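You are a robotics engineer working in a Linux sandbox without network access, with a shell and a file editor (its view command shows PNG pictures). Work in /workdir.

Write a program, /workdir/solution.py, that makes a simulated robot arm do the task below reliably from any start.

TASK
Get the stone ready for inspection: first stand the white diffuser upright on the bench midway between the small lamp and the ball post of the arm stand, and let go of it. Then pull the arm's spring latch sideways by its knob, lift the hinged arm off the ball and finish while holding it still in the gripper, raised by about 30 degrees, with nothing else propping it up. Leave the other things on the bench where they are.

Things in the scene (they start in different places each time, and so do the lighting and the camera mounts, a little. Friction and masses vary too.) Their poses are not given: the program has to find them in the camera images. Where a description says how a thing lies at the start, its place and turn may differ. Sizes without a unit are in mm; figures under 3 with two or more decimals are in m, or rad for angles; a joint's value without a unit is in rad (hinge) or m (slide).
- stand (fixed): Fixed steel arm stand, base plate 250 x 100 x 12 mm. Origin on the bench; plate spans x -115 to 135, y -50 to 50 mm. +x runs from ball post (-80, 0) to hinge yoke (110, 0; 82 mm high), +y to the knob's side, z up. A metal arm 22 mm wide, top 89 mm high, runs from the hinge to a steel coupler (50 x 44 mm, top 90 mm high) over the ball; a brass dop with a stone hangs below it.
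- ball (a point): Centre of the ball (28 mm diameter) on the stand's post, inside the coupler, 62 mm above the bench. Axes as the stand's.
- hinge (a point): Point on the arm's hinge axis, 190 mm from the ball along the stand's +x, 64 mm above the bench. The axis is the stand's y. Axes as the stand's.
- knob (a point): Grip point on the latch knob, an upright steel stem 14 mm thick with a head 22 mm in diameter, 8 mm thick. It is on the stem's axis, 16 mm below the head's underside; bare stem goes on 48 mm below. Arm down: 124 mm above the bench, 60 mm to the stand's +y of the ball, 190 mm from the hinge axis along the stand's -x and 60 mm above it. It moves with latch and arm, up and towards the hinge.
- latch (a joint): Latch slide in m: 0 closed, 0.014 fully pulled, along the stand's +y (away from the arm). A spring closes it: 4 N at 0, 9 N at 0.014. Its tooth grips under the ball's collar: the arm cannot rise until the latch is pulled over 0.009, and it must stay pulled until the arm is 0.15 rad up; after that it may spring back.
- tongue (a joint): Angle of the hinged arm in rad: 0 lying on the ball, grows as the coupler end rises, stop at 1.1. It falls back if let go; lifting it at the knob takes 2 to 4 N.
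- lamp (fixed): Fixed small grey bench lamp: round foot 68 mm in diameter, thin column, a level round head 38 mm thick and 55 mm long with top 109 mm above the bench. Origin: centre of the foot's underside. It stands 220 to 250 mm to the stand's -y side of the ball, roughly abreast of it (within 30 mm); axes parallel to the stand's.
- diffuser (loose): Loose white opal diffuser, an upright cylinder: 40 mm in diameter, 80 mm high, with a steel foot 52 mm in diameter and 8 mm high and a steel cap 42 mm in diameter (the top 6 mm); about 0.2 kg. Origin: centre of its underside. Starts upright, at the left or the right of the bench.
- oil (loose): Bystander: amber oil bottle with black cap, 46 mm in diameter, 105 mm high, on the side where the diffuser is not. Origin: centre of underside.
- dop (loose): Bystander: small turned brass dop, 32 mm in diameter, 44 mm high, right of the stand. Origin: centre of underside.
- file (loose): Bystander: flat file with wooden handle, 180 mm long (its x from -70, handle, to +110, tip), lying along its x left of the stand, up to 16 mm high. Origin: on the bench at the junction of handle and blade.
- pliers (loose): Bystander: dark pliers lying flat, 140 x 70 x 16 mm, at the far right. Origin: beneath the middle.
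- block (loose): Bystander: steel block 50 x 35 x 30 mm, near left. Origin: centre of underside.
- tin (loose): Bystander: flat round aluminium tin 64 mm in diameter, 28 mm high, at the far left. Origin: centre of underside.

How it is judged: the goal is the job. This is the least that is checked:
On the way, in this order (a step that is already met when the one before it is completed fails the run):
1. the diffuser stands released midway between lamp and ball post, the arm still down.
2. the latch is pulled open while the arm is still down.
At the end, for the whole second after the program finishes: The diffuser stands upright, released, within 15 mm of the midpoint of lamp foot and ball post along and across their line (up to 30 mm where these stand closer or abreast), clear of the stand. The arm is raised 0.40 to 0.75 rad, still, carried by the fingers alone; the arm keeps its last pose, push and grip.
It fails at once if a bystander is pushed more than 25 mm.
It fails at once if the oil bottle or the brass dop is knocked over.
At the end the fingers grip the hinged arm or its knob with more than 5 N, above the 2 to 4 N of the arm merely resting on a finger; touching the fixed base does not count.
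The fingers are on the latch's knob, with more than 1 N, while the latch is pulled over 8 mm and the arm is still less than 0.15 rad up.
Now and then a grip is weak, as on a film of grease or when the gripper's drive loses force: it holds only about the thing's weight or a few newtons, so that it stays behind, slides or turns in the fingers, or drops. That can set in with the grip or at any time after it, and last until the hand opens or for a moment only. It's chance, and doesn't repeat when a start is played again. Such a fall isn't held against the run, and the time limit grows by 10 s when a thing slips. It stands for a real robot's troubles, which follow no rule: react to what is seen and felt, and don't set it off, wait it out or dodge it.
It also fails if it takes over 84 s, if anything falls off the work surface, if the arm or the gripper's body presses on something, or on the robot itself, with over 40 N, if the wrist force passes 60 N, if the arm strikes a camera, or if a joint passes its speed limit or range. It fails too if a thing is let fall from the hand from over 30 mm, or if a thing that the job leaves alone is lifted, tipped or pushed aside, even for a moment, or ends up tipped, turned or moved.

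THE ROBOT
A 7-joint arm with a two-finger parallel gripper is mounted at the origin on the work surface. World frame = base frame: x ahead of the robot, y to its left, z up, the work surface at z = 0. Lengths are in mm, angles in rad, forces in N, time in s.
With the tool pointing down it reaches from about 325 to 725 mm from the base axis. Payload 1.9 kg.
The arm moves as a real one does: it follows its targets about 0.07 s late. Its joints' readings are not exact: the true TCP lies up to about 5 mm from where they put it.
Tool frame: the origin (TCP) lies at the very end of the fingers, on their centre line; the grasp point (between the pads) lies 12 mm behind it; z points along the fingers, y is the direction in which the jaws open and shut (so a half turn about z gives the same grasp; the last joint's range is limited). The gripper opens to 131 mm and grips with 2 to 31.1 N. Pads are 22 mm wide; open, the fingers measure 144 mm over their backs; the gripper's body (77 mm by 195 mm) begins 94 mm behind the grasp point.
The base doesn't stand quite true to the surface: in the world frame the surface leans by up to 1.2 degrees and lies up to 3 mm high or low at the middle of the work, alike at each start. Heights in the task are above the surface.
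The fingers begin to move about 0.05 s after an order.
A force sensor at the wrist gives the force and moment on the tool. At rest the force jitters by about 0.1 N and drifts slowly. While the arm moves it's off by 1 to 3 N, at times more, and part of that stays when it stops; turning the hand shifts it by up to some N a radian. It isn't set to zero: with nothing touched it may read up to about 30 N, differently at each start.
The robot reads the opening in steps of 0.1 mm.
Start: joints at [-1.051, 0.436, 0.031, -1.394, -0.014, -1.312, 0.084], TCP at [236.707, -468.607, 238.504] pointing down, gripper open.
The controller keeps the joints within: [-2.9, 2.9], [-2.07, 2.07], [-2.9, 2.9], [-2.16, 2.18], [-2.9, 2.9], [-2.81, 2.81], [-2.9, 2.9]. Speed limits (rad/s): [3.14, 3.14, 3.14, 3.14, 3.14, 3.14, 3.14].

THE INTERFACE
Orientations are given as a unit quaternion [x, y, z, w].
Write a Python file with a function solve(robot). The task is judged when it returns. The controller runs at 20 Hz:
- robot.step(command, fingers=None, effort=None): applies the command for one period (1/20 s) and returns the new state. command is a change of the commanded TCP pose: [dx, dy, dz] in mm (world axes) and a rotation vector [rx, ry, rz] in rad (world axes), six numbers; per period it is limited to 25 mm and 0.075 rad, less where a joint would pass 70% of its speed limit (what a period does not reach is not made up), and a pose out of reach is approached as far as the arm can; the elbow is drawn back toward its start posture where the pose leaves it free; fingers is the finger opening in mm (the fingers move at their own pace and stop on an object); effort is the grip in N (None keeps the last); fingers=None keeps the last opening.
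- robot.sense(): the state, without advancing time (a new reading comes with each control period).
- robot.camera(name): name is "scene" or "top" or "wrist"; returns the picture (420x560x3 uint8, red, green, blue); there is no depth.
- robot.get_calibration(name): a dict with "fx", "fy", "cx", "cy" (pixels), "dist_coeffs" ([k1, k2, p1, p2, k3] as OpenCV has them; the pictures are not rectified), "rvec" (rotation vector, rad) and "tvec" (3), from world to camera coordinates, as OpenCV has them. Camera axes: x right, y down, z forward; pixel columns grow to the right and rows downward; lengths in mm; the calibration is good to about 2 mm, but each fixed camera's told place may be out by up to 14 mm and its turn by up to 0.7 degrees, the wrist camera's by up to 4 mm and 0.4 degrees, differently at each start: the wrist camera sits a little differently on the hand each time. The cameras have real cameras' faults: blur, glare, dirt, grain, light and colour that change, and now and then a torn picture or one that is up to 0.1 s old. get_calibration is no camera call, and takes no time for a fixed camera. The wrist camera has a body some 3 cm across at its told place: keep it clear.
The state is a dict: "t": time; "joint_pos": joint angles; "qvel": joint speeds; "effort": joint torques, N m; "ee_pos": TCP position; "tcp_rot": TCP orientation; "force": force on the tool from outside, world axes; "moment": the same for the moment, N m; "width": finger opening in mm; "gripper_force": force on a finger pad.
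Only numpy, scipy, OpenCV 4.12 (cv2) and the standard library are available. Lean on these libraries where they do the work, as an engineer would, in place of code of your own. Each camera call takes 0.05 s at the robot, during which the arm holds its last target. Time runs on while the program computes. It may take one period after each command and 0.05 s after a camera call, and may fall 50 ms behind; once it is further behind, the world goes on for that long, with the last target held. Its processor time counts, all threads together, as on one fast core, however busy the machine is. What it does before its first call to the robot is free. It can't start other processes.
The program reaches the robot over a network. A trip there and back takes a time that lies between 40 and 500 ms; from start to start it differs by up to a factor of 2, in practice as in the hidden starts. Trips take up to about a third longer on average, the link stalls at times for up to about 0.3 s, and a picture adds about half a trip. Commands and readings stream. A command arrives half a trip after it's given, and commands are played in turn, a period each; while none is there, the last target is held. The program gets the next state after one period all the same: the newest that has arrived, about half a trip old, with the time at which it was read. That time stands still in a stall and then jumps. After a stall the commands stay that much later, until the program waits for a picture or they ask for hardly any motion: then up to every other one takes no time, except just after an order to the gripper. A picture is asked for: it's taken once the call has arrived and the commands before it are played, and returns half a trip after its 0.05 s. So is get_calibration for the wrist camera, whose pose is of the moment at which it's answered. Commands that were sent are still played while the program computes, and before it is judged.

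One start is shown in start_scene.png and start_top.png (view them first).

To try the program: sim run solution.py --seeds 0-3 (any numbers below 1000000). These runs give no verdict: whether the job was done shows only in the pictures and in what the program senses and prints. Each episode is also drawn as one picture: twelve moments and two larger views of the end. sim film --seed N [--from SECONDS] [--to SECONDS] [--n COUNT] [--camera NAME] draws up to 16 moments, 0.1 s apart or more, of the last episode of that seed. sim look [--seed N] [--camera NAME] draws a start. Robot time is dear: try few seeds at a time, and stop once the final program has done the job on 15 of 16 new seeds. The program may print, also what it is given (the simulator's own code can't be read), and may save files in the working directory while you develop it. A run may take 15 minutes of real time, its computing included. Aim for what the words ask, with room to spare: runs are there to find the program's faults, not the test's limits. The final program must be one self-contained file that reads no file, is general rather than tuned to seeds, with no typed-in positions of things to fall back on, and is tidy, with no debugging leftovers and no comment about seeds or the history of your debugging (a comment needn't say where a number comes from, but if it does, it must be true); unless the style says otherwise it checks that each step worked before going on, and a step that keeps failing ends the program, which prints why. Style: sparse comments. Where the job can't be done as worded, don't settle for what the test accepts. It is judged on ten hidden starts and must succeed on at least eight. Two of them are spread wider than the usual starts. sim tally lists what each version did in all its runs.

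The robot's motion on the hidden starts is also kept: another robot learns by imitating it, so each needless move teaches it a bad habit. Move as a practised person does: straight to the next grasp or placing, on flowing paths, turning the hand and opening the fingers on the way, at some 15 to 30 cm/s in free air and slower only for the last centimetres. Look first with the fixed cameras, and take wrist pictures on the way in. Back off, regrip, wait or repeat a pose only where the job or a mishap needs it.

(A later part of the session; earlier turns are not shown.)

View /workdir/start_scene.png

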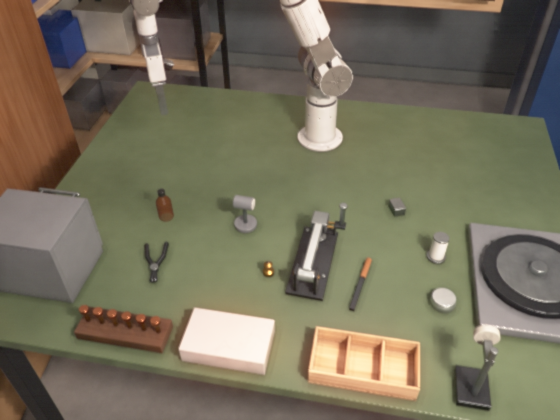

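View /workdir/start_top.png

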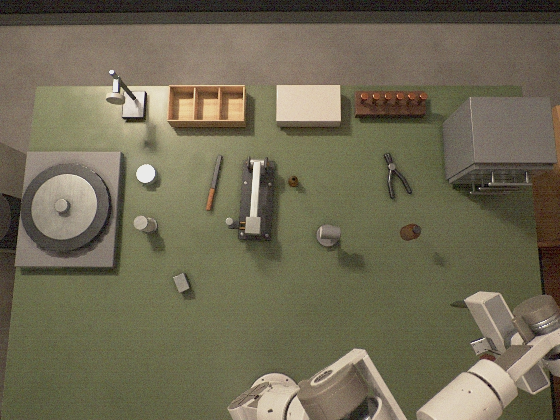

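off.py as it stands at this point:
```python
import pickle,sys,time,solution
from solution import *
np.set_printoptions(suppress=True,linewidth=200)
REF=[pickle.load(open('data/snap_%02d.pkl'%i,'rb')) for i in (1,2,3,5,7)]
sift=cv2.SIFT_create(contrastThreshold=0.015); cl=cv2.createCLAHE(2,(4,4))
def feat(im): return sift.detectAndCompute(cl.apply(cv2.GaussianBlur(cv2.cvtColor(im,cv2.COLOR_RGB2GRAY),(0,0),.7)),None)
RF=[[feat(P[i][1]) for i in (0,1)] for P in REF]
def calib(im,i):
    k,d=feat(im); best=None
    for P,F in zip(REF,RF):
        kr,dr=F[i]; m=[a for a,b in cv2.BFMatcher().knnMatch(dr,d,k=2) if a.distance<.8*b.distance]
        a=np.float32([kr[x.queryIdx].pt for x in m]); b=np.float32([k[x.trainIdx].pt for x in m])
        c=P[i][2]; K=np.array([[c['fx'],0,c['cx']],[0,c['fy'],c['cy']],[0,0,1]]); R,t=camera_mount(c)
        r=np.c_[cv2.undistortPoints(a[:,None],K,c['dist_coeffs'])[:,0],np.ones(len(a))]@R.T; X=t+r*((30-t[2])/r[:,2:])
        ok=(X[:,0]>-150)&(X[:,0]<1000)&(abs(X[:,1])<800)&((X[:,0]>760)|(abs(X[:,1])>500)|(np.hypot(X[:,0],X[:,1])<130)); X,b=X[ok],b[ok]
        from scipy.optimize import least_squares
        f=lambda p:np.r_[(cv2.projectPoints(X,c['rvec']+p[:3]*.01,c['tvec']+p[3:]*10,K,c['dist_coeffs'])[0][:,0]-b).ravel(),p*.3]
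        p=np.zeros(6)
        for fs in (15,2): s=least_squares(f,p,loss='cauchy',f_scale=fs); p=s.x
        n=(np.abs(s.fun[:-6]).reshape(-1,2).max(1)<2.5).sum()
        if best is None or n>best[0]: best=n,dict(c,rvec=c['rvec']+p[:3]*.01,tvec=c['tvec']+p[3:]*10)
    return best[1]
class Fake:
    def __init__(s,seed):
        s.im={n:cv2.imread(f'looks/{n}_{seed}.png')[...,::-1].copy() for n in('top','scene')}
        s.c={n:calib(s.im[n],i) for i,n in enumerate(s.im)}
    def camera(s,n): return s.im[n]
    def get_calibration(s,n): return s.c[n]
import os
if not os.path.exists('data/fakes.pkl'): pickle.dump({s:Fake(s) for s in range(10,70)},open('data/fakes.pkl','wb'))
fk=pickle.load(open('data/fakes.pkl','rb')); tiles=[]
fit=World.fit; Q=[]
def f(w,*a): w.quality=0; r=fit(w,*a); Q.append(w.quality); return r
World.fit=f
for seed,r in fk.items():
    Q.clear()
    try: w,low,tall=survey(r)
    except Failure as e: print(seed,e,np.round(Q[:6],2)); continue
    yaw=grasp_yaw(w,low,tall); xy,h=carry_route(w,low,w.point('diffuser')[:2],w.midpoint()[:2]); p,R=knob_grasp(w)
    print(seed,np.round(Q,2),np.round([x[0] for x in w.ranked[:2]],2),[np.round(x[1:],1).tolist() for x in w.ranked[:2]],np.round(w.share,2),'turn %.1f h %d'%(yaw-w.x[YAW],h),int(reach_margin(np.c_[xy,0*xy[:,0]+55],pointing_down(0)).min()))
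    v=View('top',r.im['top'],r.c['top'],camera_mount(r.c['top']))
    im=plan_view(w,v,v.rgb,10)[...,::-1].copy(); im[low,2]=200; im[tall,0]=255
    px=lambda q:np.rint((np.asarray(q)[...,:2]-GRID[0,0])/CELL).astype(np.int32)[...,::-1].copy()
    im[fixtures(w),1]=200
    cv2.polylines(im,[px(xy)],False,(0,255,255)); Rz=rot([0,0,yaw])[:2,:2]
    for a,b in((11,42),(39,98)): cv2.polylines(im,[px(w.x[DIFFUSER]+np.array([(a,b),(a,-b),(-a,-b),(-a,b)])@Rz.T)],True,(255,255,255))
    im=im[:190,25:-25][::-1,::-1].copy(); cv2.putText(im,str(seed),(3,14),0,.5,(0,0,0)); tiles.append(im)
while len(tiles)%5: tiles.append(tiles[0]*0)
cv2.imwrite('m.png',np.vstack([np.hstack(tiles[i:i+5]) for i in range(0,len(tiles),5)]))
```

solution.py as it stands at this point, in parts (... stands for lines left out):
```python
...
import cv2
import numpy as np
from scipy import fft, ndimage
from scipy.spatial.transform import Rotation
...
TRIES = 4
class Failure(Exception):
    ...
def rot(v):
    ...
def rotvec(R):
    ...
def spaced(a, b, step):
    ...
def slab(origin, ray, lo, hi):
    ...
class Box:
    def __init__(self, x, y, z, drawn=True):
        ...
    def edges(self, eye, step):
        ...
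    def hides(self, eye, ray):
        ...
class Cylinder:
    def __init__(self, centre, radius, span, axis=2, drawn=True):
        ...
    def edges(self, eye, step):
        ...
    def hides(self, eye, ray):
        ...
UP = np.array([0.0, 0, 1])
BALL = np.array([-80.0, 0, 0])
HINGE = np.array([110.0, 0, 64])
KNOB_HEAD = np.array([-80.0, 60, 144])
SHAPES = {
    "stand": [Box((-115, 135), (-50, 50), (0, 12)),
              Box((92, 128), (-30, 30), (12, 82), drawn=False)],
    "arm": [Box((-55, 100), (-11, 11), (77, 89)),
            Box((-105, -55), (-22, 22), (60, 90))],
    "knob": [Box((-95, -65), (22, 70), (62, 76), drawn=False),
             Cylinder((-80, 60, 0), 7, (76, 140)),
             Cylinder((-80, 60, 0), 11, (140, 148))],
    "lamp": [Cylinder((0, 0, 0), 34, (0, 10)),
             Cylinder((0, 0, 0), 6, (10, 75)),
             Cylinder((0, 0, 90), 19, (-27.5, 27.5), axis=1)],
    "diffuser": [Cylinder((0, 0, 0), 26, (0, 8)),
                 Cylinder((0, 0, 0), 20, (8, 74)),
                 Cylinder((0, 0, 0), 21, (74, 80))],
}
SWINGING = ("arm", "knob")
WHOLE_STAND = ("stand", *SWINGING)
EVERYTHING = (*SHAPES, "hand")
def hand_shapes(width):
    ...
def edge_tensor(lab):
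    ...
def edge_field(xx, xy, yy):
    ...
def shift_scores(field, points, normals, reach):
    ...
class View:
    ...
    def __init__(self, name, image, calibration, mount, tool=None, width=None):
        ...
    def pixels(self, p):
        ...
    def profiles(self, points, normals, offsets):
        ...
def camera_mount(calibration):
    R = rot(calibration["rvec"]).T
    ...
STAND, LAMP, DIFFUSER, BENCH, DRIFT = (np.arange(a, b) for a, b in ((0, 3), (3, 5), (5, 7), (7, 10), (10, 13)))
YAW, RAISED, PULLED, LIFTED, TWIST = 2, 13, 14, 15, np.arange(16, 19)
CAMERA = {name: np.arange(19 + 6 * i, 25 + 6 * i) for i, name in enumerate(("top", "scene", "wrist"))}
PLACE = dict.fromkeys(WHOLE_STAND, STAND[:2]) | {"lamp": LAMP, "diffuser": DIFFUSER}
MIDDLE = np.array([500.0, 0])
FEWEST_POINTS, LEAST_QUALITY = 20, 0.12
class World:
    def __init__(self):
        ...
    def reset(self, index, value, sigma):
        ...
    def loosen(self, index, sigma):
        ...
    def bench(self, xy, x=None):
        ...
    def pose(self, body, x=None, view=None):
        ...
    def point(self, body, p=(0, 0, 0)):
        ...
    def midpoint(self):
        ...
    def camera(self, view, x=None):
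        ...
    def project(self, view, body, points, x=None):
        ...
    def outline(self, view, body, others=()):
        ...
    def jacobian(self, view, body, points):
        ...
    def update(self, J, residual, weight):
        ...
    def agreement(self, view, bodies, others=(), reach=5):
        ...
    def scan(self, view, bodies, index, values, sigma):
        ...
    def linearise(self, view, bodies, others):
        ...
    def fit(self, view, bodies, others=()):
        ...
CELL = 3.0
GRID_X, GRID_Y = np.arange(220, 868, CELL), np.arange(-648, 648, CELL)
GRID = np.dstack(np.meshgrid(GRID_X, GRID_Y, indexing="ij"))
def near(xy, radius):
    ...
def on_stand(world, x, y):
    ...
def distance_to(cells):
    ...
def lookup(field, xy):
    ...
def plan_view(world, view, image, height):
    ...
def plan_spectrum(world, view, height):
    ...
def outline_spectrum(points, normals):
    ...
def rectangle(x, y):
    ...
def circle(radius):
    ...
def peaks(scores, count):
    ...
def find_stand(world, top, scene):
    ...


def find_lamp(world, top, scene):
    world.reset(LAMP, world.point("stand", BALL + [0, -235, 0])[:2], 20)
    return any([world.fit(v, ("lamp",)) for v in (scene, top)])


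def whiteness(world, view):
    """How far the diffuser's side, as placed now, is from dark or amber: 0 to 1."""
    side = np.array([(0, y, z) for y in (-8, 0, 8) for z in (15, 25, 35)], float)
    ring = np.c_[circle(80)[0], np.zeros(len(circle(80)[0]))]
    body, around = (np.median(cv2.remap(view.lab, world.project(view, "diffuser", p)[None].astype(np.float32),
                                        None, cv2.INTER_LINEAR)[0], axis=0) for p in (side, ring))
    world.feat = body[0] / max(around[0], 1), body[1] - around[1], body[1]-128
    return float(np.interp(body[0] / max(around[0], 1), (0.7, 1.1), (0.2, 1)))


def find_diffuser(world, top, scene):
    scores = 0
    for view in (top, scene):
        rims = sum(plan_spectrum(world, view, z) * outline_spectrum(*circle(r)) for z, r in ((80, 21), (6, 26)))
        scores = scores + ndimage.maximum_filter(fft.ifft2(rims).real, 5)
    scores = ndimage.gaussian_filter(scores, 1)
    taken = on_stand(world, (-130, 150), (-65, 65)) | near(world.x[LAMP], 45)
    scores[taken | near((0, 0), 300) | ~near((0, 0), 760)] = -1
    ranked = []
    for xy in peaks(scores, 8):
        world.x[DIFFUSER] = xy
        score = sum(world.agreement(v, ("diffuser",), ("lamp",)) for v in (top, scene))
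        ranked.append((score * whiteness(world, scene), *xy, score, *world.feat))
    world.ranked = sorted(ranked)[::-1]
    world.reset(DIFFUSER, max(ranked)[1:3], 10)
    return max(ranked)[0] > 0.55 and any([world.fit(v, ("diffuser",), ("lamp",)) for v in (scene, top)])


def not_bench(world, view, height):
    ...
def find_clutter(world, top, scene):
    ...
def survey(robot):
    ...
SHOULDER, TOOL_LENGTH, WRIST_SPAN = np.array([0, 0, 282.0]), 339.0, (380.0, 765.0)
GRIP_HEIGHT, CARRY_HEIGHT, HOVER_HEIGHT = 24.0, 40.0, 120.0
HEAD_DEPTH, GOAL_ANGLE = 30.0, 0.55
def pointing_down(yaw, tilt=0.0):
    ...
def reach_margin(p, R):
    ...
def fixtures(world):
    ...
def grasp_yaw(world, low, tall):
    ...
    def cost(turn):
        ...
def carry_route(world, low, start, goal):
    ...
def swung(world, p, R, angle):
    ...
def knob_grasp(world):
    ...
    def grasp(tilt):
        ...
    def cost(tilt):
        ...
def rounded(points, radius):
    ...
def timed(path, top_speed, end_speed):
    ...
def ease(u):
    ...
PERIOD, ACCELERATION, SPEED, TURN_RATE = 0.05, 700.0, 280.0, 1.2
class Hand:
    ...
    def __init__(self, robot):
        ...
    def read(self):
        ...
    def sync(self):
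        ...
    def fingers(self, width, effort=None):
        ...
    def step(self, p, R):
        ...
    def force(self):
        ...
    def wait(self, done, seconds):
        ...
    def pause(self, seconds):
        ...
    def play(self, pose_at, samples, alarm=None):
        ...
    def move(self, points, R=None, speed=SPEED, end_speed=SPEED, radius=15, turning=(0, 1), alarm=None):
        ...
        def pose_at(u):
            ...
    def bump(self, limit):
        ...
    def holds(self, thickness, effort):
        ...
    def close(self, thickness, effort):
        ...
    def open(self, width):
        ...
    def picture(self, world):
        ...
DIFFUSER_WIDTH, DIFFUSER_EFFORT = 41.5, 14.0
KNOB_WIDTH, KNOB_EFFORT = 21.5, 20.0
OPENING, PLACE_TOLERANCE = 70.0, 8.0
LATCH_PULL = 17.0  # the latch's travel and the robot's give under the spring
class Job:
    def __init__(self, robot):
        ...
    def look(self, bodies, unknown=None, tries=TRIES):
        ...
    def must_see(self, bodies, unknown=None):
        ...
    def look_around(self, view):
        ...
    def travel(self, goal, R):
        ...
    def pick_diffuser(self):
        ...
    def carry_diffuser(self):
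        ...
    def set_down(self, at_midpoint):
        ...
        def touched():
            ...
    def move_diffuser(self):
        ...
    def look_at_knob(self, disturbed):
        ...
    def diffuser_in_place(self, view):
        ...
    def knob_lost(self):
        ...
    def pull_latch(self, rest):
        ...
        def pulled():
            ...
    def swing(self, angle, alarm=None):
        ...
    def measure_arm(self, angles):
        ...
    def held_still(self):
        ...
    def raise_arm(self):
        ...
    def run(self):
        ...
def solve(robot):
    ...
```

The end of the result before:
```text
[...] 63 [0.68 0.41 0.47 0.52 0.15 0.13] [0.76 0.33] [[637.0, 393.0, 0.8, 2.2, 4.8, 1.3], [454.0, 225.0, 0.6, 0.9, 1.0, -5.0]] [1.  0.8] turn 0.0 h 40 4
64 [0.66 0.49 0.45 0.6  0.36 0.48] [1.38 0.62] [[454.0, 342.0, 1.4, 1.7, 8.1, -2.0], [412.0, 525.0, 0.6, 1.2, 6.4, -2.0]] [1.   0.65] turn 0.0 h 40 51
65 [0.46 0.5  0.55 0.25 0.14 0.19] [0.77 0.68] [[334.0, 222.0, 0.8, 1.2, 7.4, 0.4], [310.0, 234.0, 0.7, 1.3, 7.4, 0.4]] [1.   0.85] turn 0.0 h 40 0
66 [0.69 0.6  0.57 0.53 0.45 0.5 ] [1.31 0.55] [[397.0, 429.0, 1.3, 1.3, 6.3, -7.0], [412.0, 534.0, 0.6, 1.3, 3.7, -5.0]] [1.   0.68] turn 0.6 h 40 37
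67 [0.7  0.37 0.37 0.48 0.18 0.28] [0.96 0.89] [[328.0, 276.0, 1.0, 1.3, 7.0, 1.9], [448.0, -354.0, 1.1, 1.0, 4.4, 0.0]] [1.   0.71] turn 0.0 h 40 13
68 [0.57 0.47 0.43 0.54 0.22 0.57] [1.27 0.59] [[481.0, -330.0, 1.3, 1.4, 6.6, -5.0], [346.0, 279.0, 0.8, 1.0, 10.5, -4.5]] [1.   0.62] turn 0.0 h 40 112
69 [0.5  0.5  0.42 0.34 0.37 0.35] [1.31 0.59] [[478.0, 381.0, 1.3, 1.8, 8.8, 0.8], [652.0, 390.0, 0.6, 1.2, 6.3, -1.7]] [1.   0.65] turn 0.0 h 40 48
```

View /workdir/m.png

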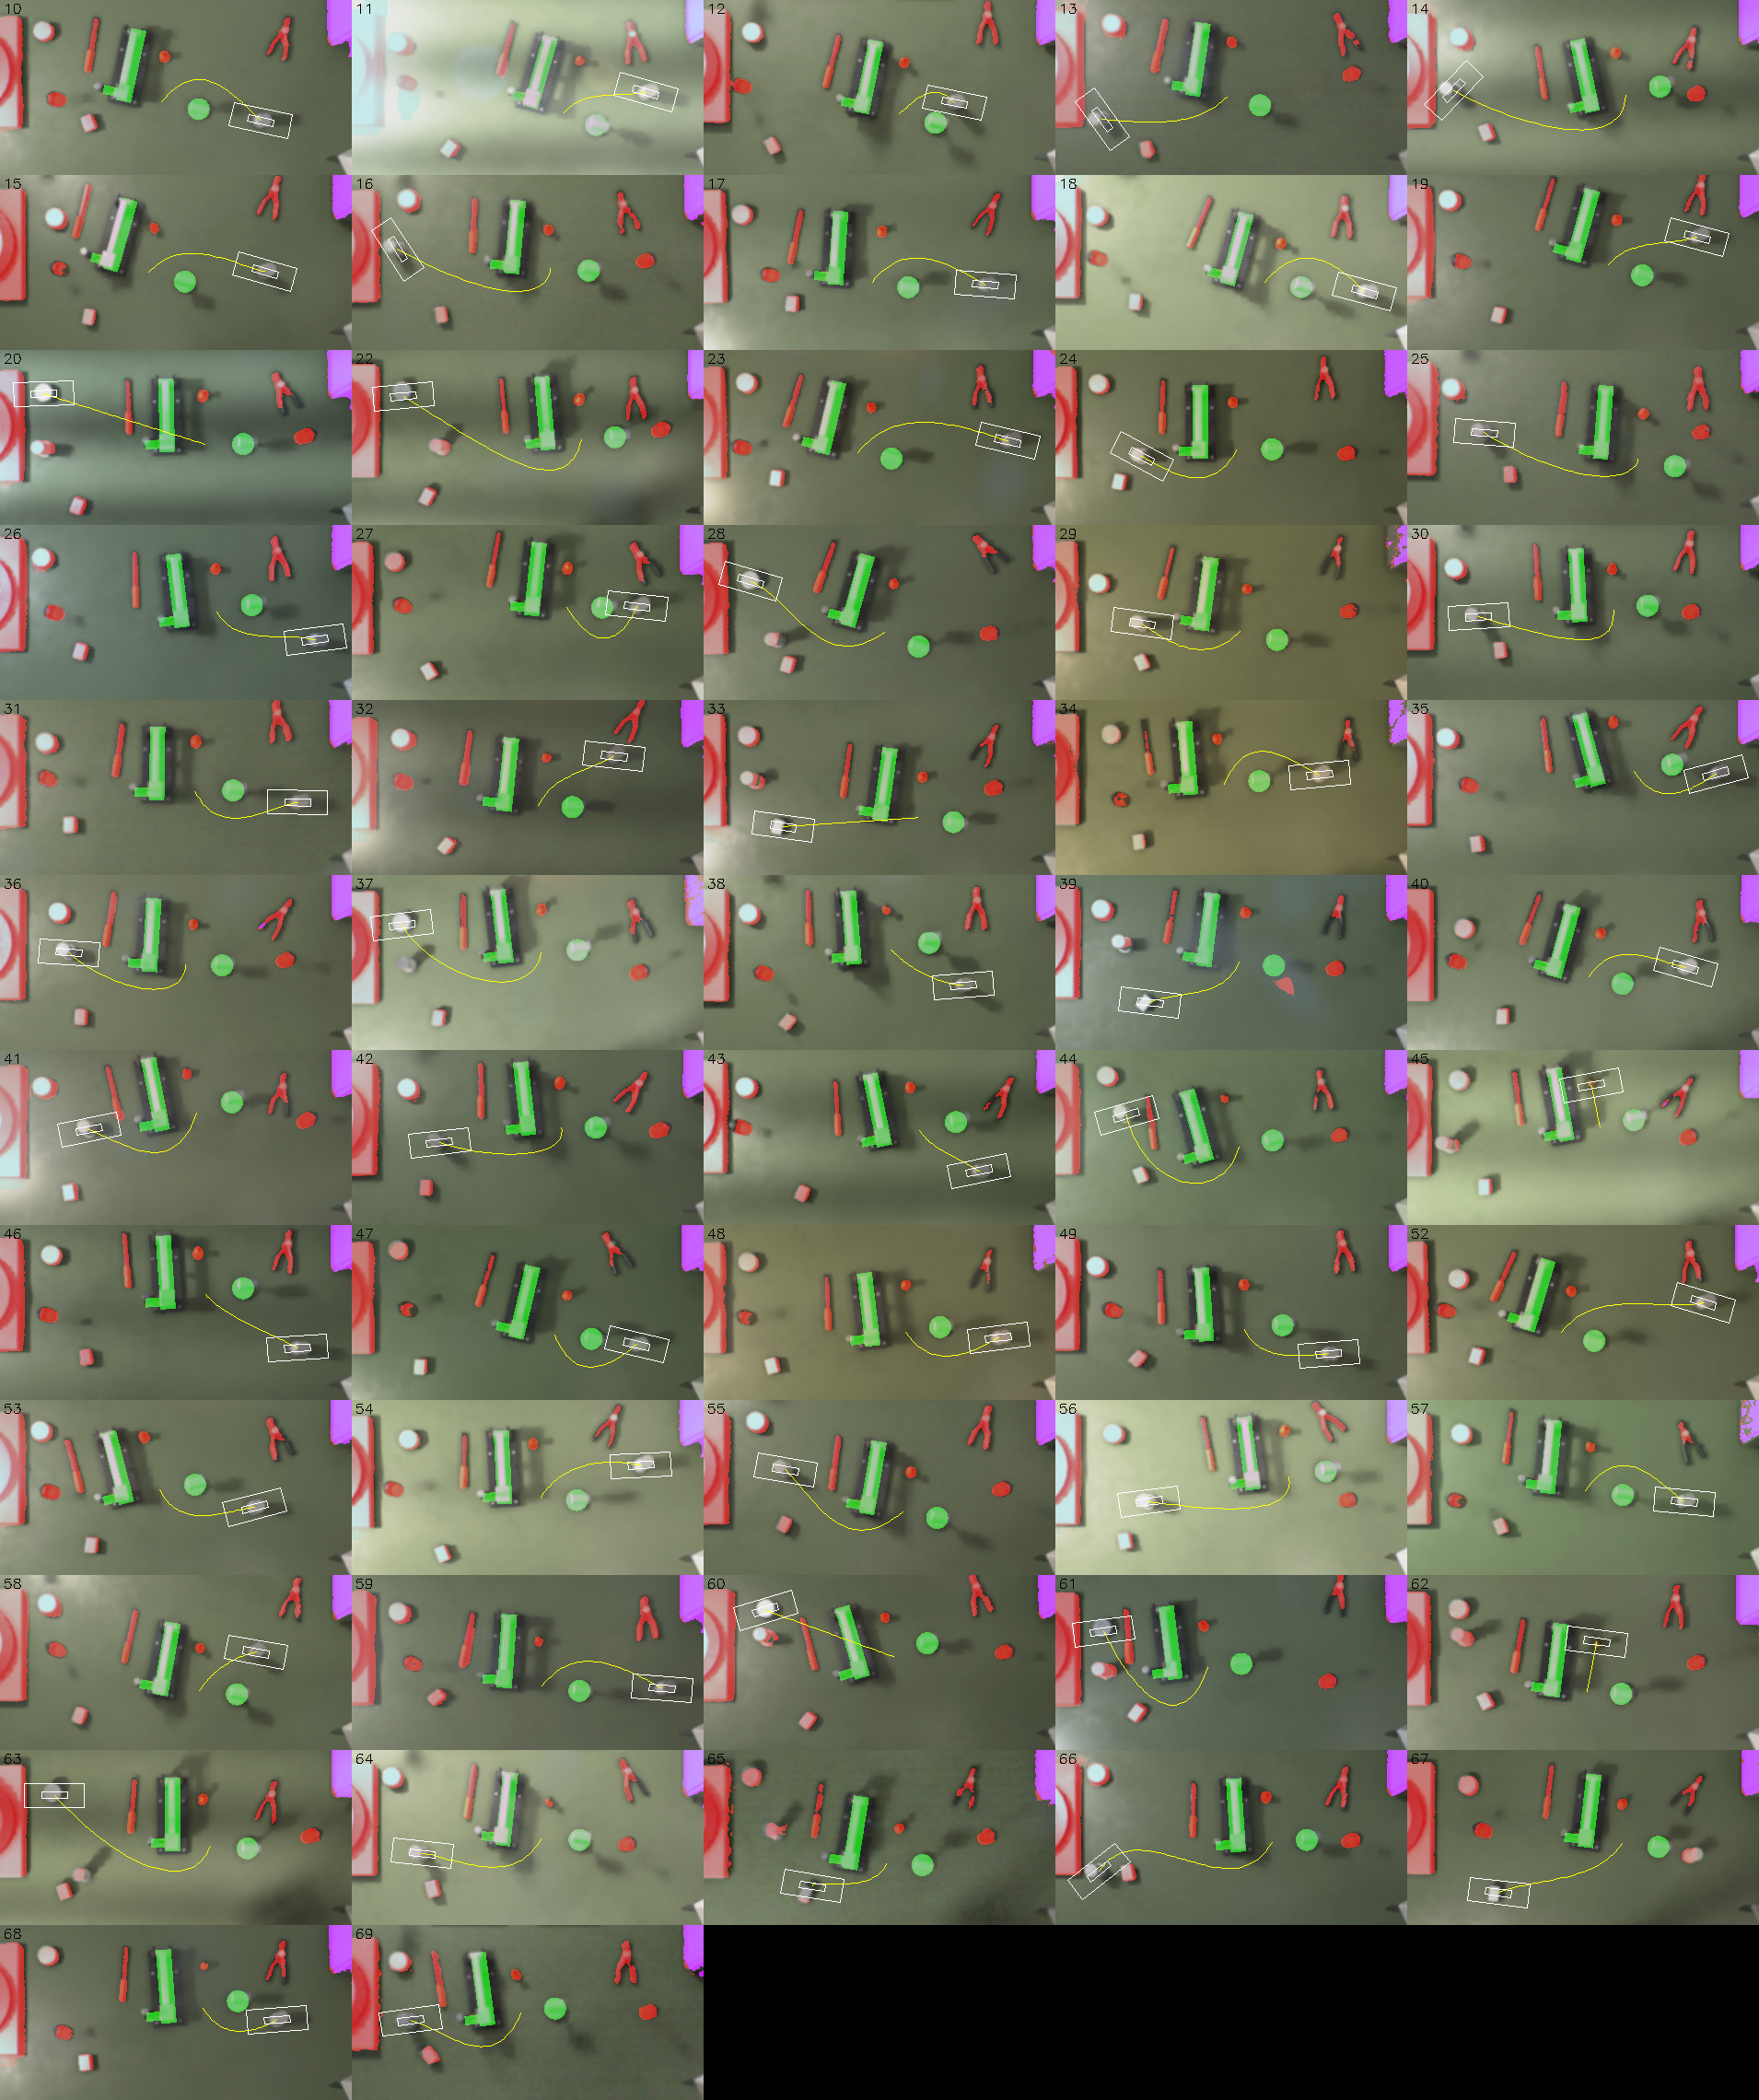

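```bash
cd /workdir; python3 - <<'E'
s=open('solution.py').read()
a=s.index("def whiteness");b=s.index("def find_diffuser")
s=s[:a]+'''def redness(world, view):
    """The Lab a* of the diffuser as placed now, over that of the stand's bare metal arm."""
    spots = {"diffuser": [(0, y, z) for y in (-8, 0, 8) for z in (20, 35, 50, 65)],
             "arm": [(x, 0, 89) for x in range(-90, 90, 15)]}
    a, b = (np.median(ndimage.map_coordinates(view.lab[..., 1], world.project(view, body, np.array(p)).T[::-1],
                                              order=1, mode="nearest")) for body, p in spots.items())
    return a - b


'''+s[b:]
s=s.replace('''        score = sum(world.agreement(v, ("diffuser",), ("lamp",)) for v in (top, scene))
        ranked.append((score * whiteness(world, scene), *xy, score, *world.feat))''','''        ag = [world.agreement(v, ("diffuser",), ("lamp",)) for v in (top, scene)]
        ranked.append((sum(ag), *xy, *ag, redness(world,top), redness(world,scene)))''')
open('solution.py','w').write(s)
s=open('off.py').read()
a=s.index("    print(seed,np.round(Q,2)");b=s.index("    v=View")
s=s[:a]+"    print(seed,np.round(Q,2),' | '.join(' '.join('%g'%round(y,2 if abs(y)<2 else 0) for y in x) for x in w.ranked[:3]),'h',h)\n"+s[b:]
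open('off.py','w').write(s)
E
OMP_NUM_THREADS=1 python3 off.py
```

```text
10 [0.58 0.52 0.51 0.49 0.32 0.47] 1.32 400 -279 0.75 0.58 1 -2 | 1.27 466 378 0.74 0.53 0 5 | 0.8 394 261 0.56 0.25 -0.3 -5 h 40.0
11 [0.6  0.44 0.51 0.51 0.35 0.54] 1.41 490 -387 0.72 0.69 0.55 -2 | 1.19 517 378 0.61 0.58 -0.04 9 | 0.75 586 -168 0.44 0.31 1.91 -3 h 40.0
12 [0.61 0.44 0.5  0.56 0.42 0.51] 1.46 457 -246 0.75 0.71 -1.11 -0.32 | 1.18 508 435 0.69 0.49 3 13 | 0.69 652 390 0.45 0.24 -2 -9 h 40.0
13 [0.4  0.52 0.48 0.39 0.35 0.4 ] 1.14 403 420 0.55 0.59 -1.25 -0.53 | 1.1 547 -387 0.63 0.47 2 10 | 0.78 310 270 0.49 0.28 -1.86 -2 h 40.0
14 [0.66 0.37 0.29 0.46 0.28 0.48] 1.17 496 420 0.63 0.54 1.46 -0.87 | 0.96 481 -372 0.62 0.35 4 12 | 0.79 652 390 0.47 0.32 0.46 -2 h 40.0
15 [0.44 0.5  0.39 0.43 0.36 0.58] 1.37 478 -291 0.73 0.65 -0.65 -1.57 | 1.27 484 366 0.75 0.52 -1.05 3 | 0.82 631 384 0.48 0.34 -0.65 -4 h 40.0
16 [0.53 0.4  0.36 0.38 0.22 0.32] 1.12 511 -381 0.72 0.41 5 4 | 0.99 550 423 0.54 0.45 -3 -1.43 | 0.72 343 276 0.37 0.35 -2 -3 h 40.0
17 [0.64 0.59 0.54 0.54 0.39 0.35] 1.33 433 -345 0.73 0.6 0.53 -3 | 1.22 463 345 0.72 0.5 0.97 2 | 0.97 373 273 0.58 0.39 2 -0.28 h 40.0
18 [0.66 0.4  0.47 0.56 0.37 0.47] 1.45 412 -435 0.76 0.69 -0.5 -1.05 | 1.2 514 420 0.68 0.51 0 9 | 0.89 379 300 0.55 0.34 -0.83 -0.29 h 40.0
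19 [0.64 0.44 0.51 0.46 0.35 0.44] 1.3 589 -372 0.74 0.56 -1.26 -2 | 1.22 505 378 0.69 0.53 -0.5 6 | 0.79 337 258 0.51 0.28 -1.35 -2 h 40.0
20 [0.63 0.54 0.47 0.52 0.39 0.6 ] 1.27 475 432 0.72 0.55 1.71 -1.6 | 1.17 514 -414 0.69 0.48 6 8 | 0.73 631 423 0.41 0.33 0.74 -7 h 40.0
21 [0.6  0.32 0.3  0.54 0.29 0.51] 1.14 547 360 0.67 0.47 -1.31 -1.66 | 1.04 484 -420 0.68 0.36 6 1.28 | 0.85 376 303 0.54 0.31 -1.08 -0.98 h 40.0
22 [0.69 0.54 0.55 0.49 0.49 0.46] 1.35 469 282 0.72 0.63 1 -1.08 | 1.2 529 -426 0.69 0.5 5 8 | 0.68 640 399 0.35 0.33 -1 0.97 h 40.0
23 [0.56 0.56 0.54 0.54 0.36 0.42] 1.37 496 -417 0.79 0.59 0 -0.85 | 1.22 469 435 0.71 0.51 0.86 8 | 0.91 376 321 0.55 0.37 0 1.25 h 40.0
24 [0.71 0.61 0.5  0.52 0.4  0.62] 1.31 442 291 0.74 0.57 -0.09 -3 | 1.19 454 -372 0.7 0.49 5 6 | 0.88 361 348 0.52 0.35 -0.9 -3 h 40.0
25 [0.57 0.39 0.42 0.47 0.33 0.39] 1.22 523 321 0.58 0.63 2 -2 | 1.13 520 -384 0.72 0.41 1.55 3 | 0.84 391 234 0.49 0.35 2 0.22 h 40.0
26 [0.71 0.57 0.49 0.56 0.36 0.44] 1.51 415 -453 0.83 0.67 0.39 0 | 1.24 502 384 0.75 0.49 1 10 | 0.9 379 300 0.55 0.35 -0.07 0.12 h 40.0
27 [0.68 0.53 0.57 0.51 0.41 0.5 ] 1.27 526 -357 0.77 0.5 -1.43 -1.95 | 1.25 523 399 0.69 0.56 -0.03 6 | 0.84 634 -132 0.48 0.36 2 -9 h 40.0
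28 [0.6  0.44 0.53 0.37 0.27 0.36] 1.2 439 -354 0.74 0.46 7 13 | 1.09 418 333 0.58 0.5 1 -2 | 0.74 598 -48 0.44 0.3 0.99 -3 h 40.0
29 [0.64 0.43 0.37 0.49 0.3  0.57] 1.22 469 288 0.7 0.52 -2 -4 | 1.2 508 -378 0.77 0.43 5 1.41 | 0.77 580 426 0.41 0.37 -4 -2 h 40.0
30 [0.61 0.53 0.46 0.56 0.42 0.49] 1.24 493 339 0.56 0.68 0 -1.29 | 1.21 508 -348 0.77 0.44 4 10 | 0.84 628 408 0.52 0.32 0 -5 h 40.0
31 [0.51 0.53 0.52 0.4  0.41 0.4 ] 1.35 457 -396 0.72 0.63 -0.27 -3 | 1.21 532 405 0.68 0.53 -1.4 5 | 0.81 631 417 0.47 0.34 -0.99 -4 h 40.0
32 [0.56 0.54 0.5  0.46 0.41 0.42] 1.37 607 -282 0.72 0.65 -3 -1.93 | 1.19 523 396 0.66 0.53 -3 5 | 0.89 322 246 0.59 0.29 -2 -7 h 40.0
33 [0.74 0.51 0.52 0.52 0.3  0.32] 1.29 502 -369 0.75 0.54 3 6 | 1.21 520 405 0.61 0.6 -2 -4 | 0.88 376 315 0.52 0.36 -2 -3 h 40.0
34 [0.67 0.43 0.4  0.52 0.24 0.38] 1.24 463 348 0.76 0.49 3 6 | 1.22 550 -288 0.8 0.42 1.69 -0.16 | 0.81 334 282 0.52 0.29 0.47 -1.37 h 40.0
35 [0.63 0.57 0.47 0.59 0.37 0.41] 1.38 550 -432 0.73 0.64 -1 -0.84 | 1.19 511 360 0.68 0.52 -0.31 9 | 0.77 322 336 0.44 0.33 -1.13 -1.9 h 40.0
36 [0.62 0.6  0.52 0.51 0.42 0.53] 1.33 538 348 0.72 0.62 -1.04 -1.96 | 1.21 511 -354 0.75 0.46 6 11 | 0.93 331 303 0.56 0.37 -1.04 -2 h 40.0
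37 [0.7  0.52 0.51 0.52 0.26 0.38] 1.25 475 -357 0.74 0.51 6 9 | 1.25 499 387 0.68 0.56 0.08 -1.99 | 0.99 331 282 0.61 0.39 0 -1 h 40.0
38 [0.63 0.47 0.33 0.61 0.27 0.43] 1.37 430 -273 0.76 0.61 -0.65 -1.61 | 1.21 469 363 0.74 0.47 3 12 | 0.81 637 414 0.54 0.26 1 -7 h 40.0
39 [0.52 0.47 0.46 0.27 0.35 0.62] 1.2 559 345 0.66 0.54 -1.19 -2 | 1.19 484 -336 0.76 0.43 2 7 | 0.86 373 264 0.59 0.27 -1.19 -3 h 40.0
40 [0.64 0.46 0.51 0.41 0.34 0.53] 1.37 493 -333 0.76 0.61 -1.41 -3 | 1.31 505 399 0.76 0.55 3 6 | 1.01 334 252 0.6 0.41 -1.59 -1.63 h 40.0
41 [0.62 0.6  0.51 0.52 0.38 0.58] 1.32 529 282 0.71 0.61 -0.33 -2 | 1.21 559 -420 0.73 0.48 6 11 | 0.75 325 333 0.44 0.32 -2 -1.29 h 40.0
42 [0.61 0.6  0.5  0.59 0.39 0.43] 1.26 487 285 0.59 0.66 0.72 -1.06 | 1.14 529 -423 0.67 0.47 5 11 | 0.88 343 324 0.49 0.39 0.57 -0.65 h 40.0
43 [0.7  0.44 0.44 0.55 0.31 0.38] 1.36 397 -324 0.79 0.57 0.04 -1.9 | 1.2 532 435 0.67 0.53 2 4 | 0.84 322 237 0.53 0.31 0.77 -2 h 40.0
44 [0.58 0.35 0.31 0.49 0.33 0.54] 1.16 577 342 0.64 0.53 -0.04 -1.76 | 1.12 514 -351 0.74 0.38 5 3 | 0.69 385 276 0.51 0.18 -0.28 -3 h 60.0
45 [0.68 0.31 0.23 0.55 0.17 0.38] 1.19 508 -339 0.81 0.39 11 9 | 1.07 475 429 0.64 0.43 1.24 -1.63 | 0.81 667 -27 0.54 0.27 4 -6 h 40.0
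46 [0.62 0.6  0.52 0.54 0.37 0.43] 1.44 388 -396 0.79 0.65 3 1.41 | 1.23 493 405 0.71 0.51 3 11 | 0.85 361 282 0.51 0.33 4 2 h 40.0
47 [0.65 0.42 0.5  0.45 0.29 0.5 ] 1.29 400 -354 0.81 0.48 -3 -3 | 1.23 511 378 0.7 0.52 0.8 1.67 | 0.79 334 330 0.45 0.34 -3 -5 h 40.0
48 [0.62 0.3  0.21 0.51 0.19 0.5 ] 1.19 424 -387 0.8 0.39 2 -1.21 | 1.13 484 417 0.69 0.44 1.96 4 | 0.72 334 324 0.51 0.21 0 -3 h 40.0
49 [0.61 0.43 0.39 0.57 0.25 0.46] 1.23 370 -318 0.7 0.53 -0.26 -1.99 | 1.18 508 372 0.68 0.5 -0.27 5 | 0.81 634 417 0.52 0.29 -0.26 -4 h 40.0
50 [0.58 0.48 0.45 0.51 0.32 0.58] 1.19 370 381 0.73 0.46 -0.23 -1.5 | 1.17 538 -339 0.72 0.44 7 8 | 0.8 367 315 0.5 0.3 -4 -5 h 40.0
51 [0.64 0.29 0.43 0.43 0.21 0.33] 1.14 472 -369 0.73 0.42 7 10 | 1.04 415 294 0.63 0.42 -2 -1.46 | 0.73 328 300 0.48 0.25 -2 -0.67 h 40.0
52 [0.6  0.48 0.53 0.55 0.42 0.41] 1.45 538 -390 0.81 0.64 -1.06 -3 | 1.21 511 435 0.65 0.56 -1.21 4 | 0.82 367 330 0.53 0.28 -1.43 -1.31 h 40.0
53 [0.64 0.44 0.38 0.5  0.25 0.47] 1.29 442 -258 0.79 0.5 1.21 -0.12 | 1.25 487 399 0.75 0.5 1.43 10 | 0.87 316 264 0.56 0.31 1.72 0.66 h 40.0
54 [0.68 0.57 0.47 0.52 0.4  0.48] 1.43 577 -369 0.78 0.65 -0.05 -0.08 | 1.17 496 423 0.67 0.5 1.19 5 | 0.84 295 258 0.59 0.25 -0.19 -4 h 40.0
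55 [0.62 0.45 0.45 0.43 0.35 0.48] 1.28 565 306 0.69 0.59 -3 -4 | 1.19 499 -393 0.74 0.44 -0.49 4 | 0.81 547 -105 0.51 0.3 -0.77 -6 h 40.0
56 [0.68 0.39 0.4  0.57 0.31 0.51] 1.2 460 267 0.71 0.49 -0.35 -1.92 | 1.2 469 -372 0.82 0.38 5 3 | 0.8 661 375 0.5 0.3 -0.35 -1.99 h 40.0
57 [0.64 0.54 0.54 0.54 0.4  0.44] 1.48 460 -330 0.79 0.69 0 -2 | 1.26 460 399 0.76 0.5 1.64 12 | 0.81 655 384 0.48 0.33 4 -6 h 40.0
58 [0.55 0.49 0.46 0.54 0.39 0.4 ] 1.46 541 -261 0.75 0.7 1.25 0.65 | 1.23 544 375 0.72 0.52 1.53 10 | 0.83 337 300 0.46 0.37 1.22 -0.26 h 40.0
59 [0.59 0.51 0.47 0.49 0.33 0.41] 1.36 421 -438 0.74 0.62 1.75 0.14 | 1.21 499 363 0.67 0.54 -0.22 4 | 0.69 643 405 0.39 0.31 -0.5 -4 h 40.0
60 [0.55 0.47 0.46 0.53 0.4  0.59] 1.29 592 369 0.67 0.61 1.42 -1 | 1.25 541 -399 0.72 0.53 4 7 | 0.85 667 360 0.53 0.32 0.96 -2 h 40.0
61 [0.57 0.55 0.53 0.57 0.45 0.6 ] 1.34 478 408 0.73 0.61 1 -2 | 1.3 445 -309 0.77 0.53 2 10 | 0.8 349 288 0.54 0.26 1 -5 h 40.0
62 [0.7  0.49 0.51 0.54 0.41 0.49] 1.25 586 387 0.68 0.57 2 -0.46 | 1.19 511 -363 0.74 0.46 7 5 | 0.75 385 297 0.49 0.26 2 -3 h 40.0
63 [0.68 0.41 0.47 0.52 0.26 0.38] 1.23 511 -435 0.74 0.49 9 7 | 1.12 385 297 0.63 0.49 -0.83 -2 | 0.76 637 393 0.4 0.36 0.06 -0.61 h 40.0
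64 [0.66 0.49 0.45 0.6  0.36 0.48] 1.38 454 342 0.67 0.71 4 0.07 | 1.24 481 -321 0.79 0.46 3 7 | 0.64 343 303 0.41 0.23 5 3 h 40.0
65 [0.46 0.5  0.55 0.25 0.48 0.29] 1.19 520 333 0.57 0.61 -0.8 -2 | 1.1 511 -348 0.62 0.47 7 7 | 0.77 334 222 0.5 0.27 -0.66 -4 h 40.0
66 [0.69 0.6  0.57 0.53 0.45 0.5 ] 1.31 397 429 0.63 0.68 3 -1 | 1.05 496 -387 0.62 0.43 5 13 | 0.75 391 327 0.45 0.3 4 1.79 h 40.0
67 [0.7  0.37 0.37 0.48 0.22 0.41] 1.29 520 315 0.76 0.53 4 3 | 1.06 448 -354 0.75 0.3 -3 -5 | 0.96 328 276 0.59 0.37 -3 -4 h 40.0
68 [0.57 0.47 0.43 0.54 0.22 0.57] 1.27 481 -330 0.79 0.49 0.01 -0.84 | 1.18 439 351 0.68 0.51 -0.87 9 | 0.76 346 279 0.5 0.25 0.01 -2 h 40.0
69 [0.5  0.5  0.42 0.34 0.37 0.35] 1.31 478 381 0.61 0.7 1.39 1 | 1.02 508 -390 0.6 0.42 3 9 | 0.62 619 36 0.29 0.32 3 -5 h 40.0
```

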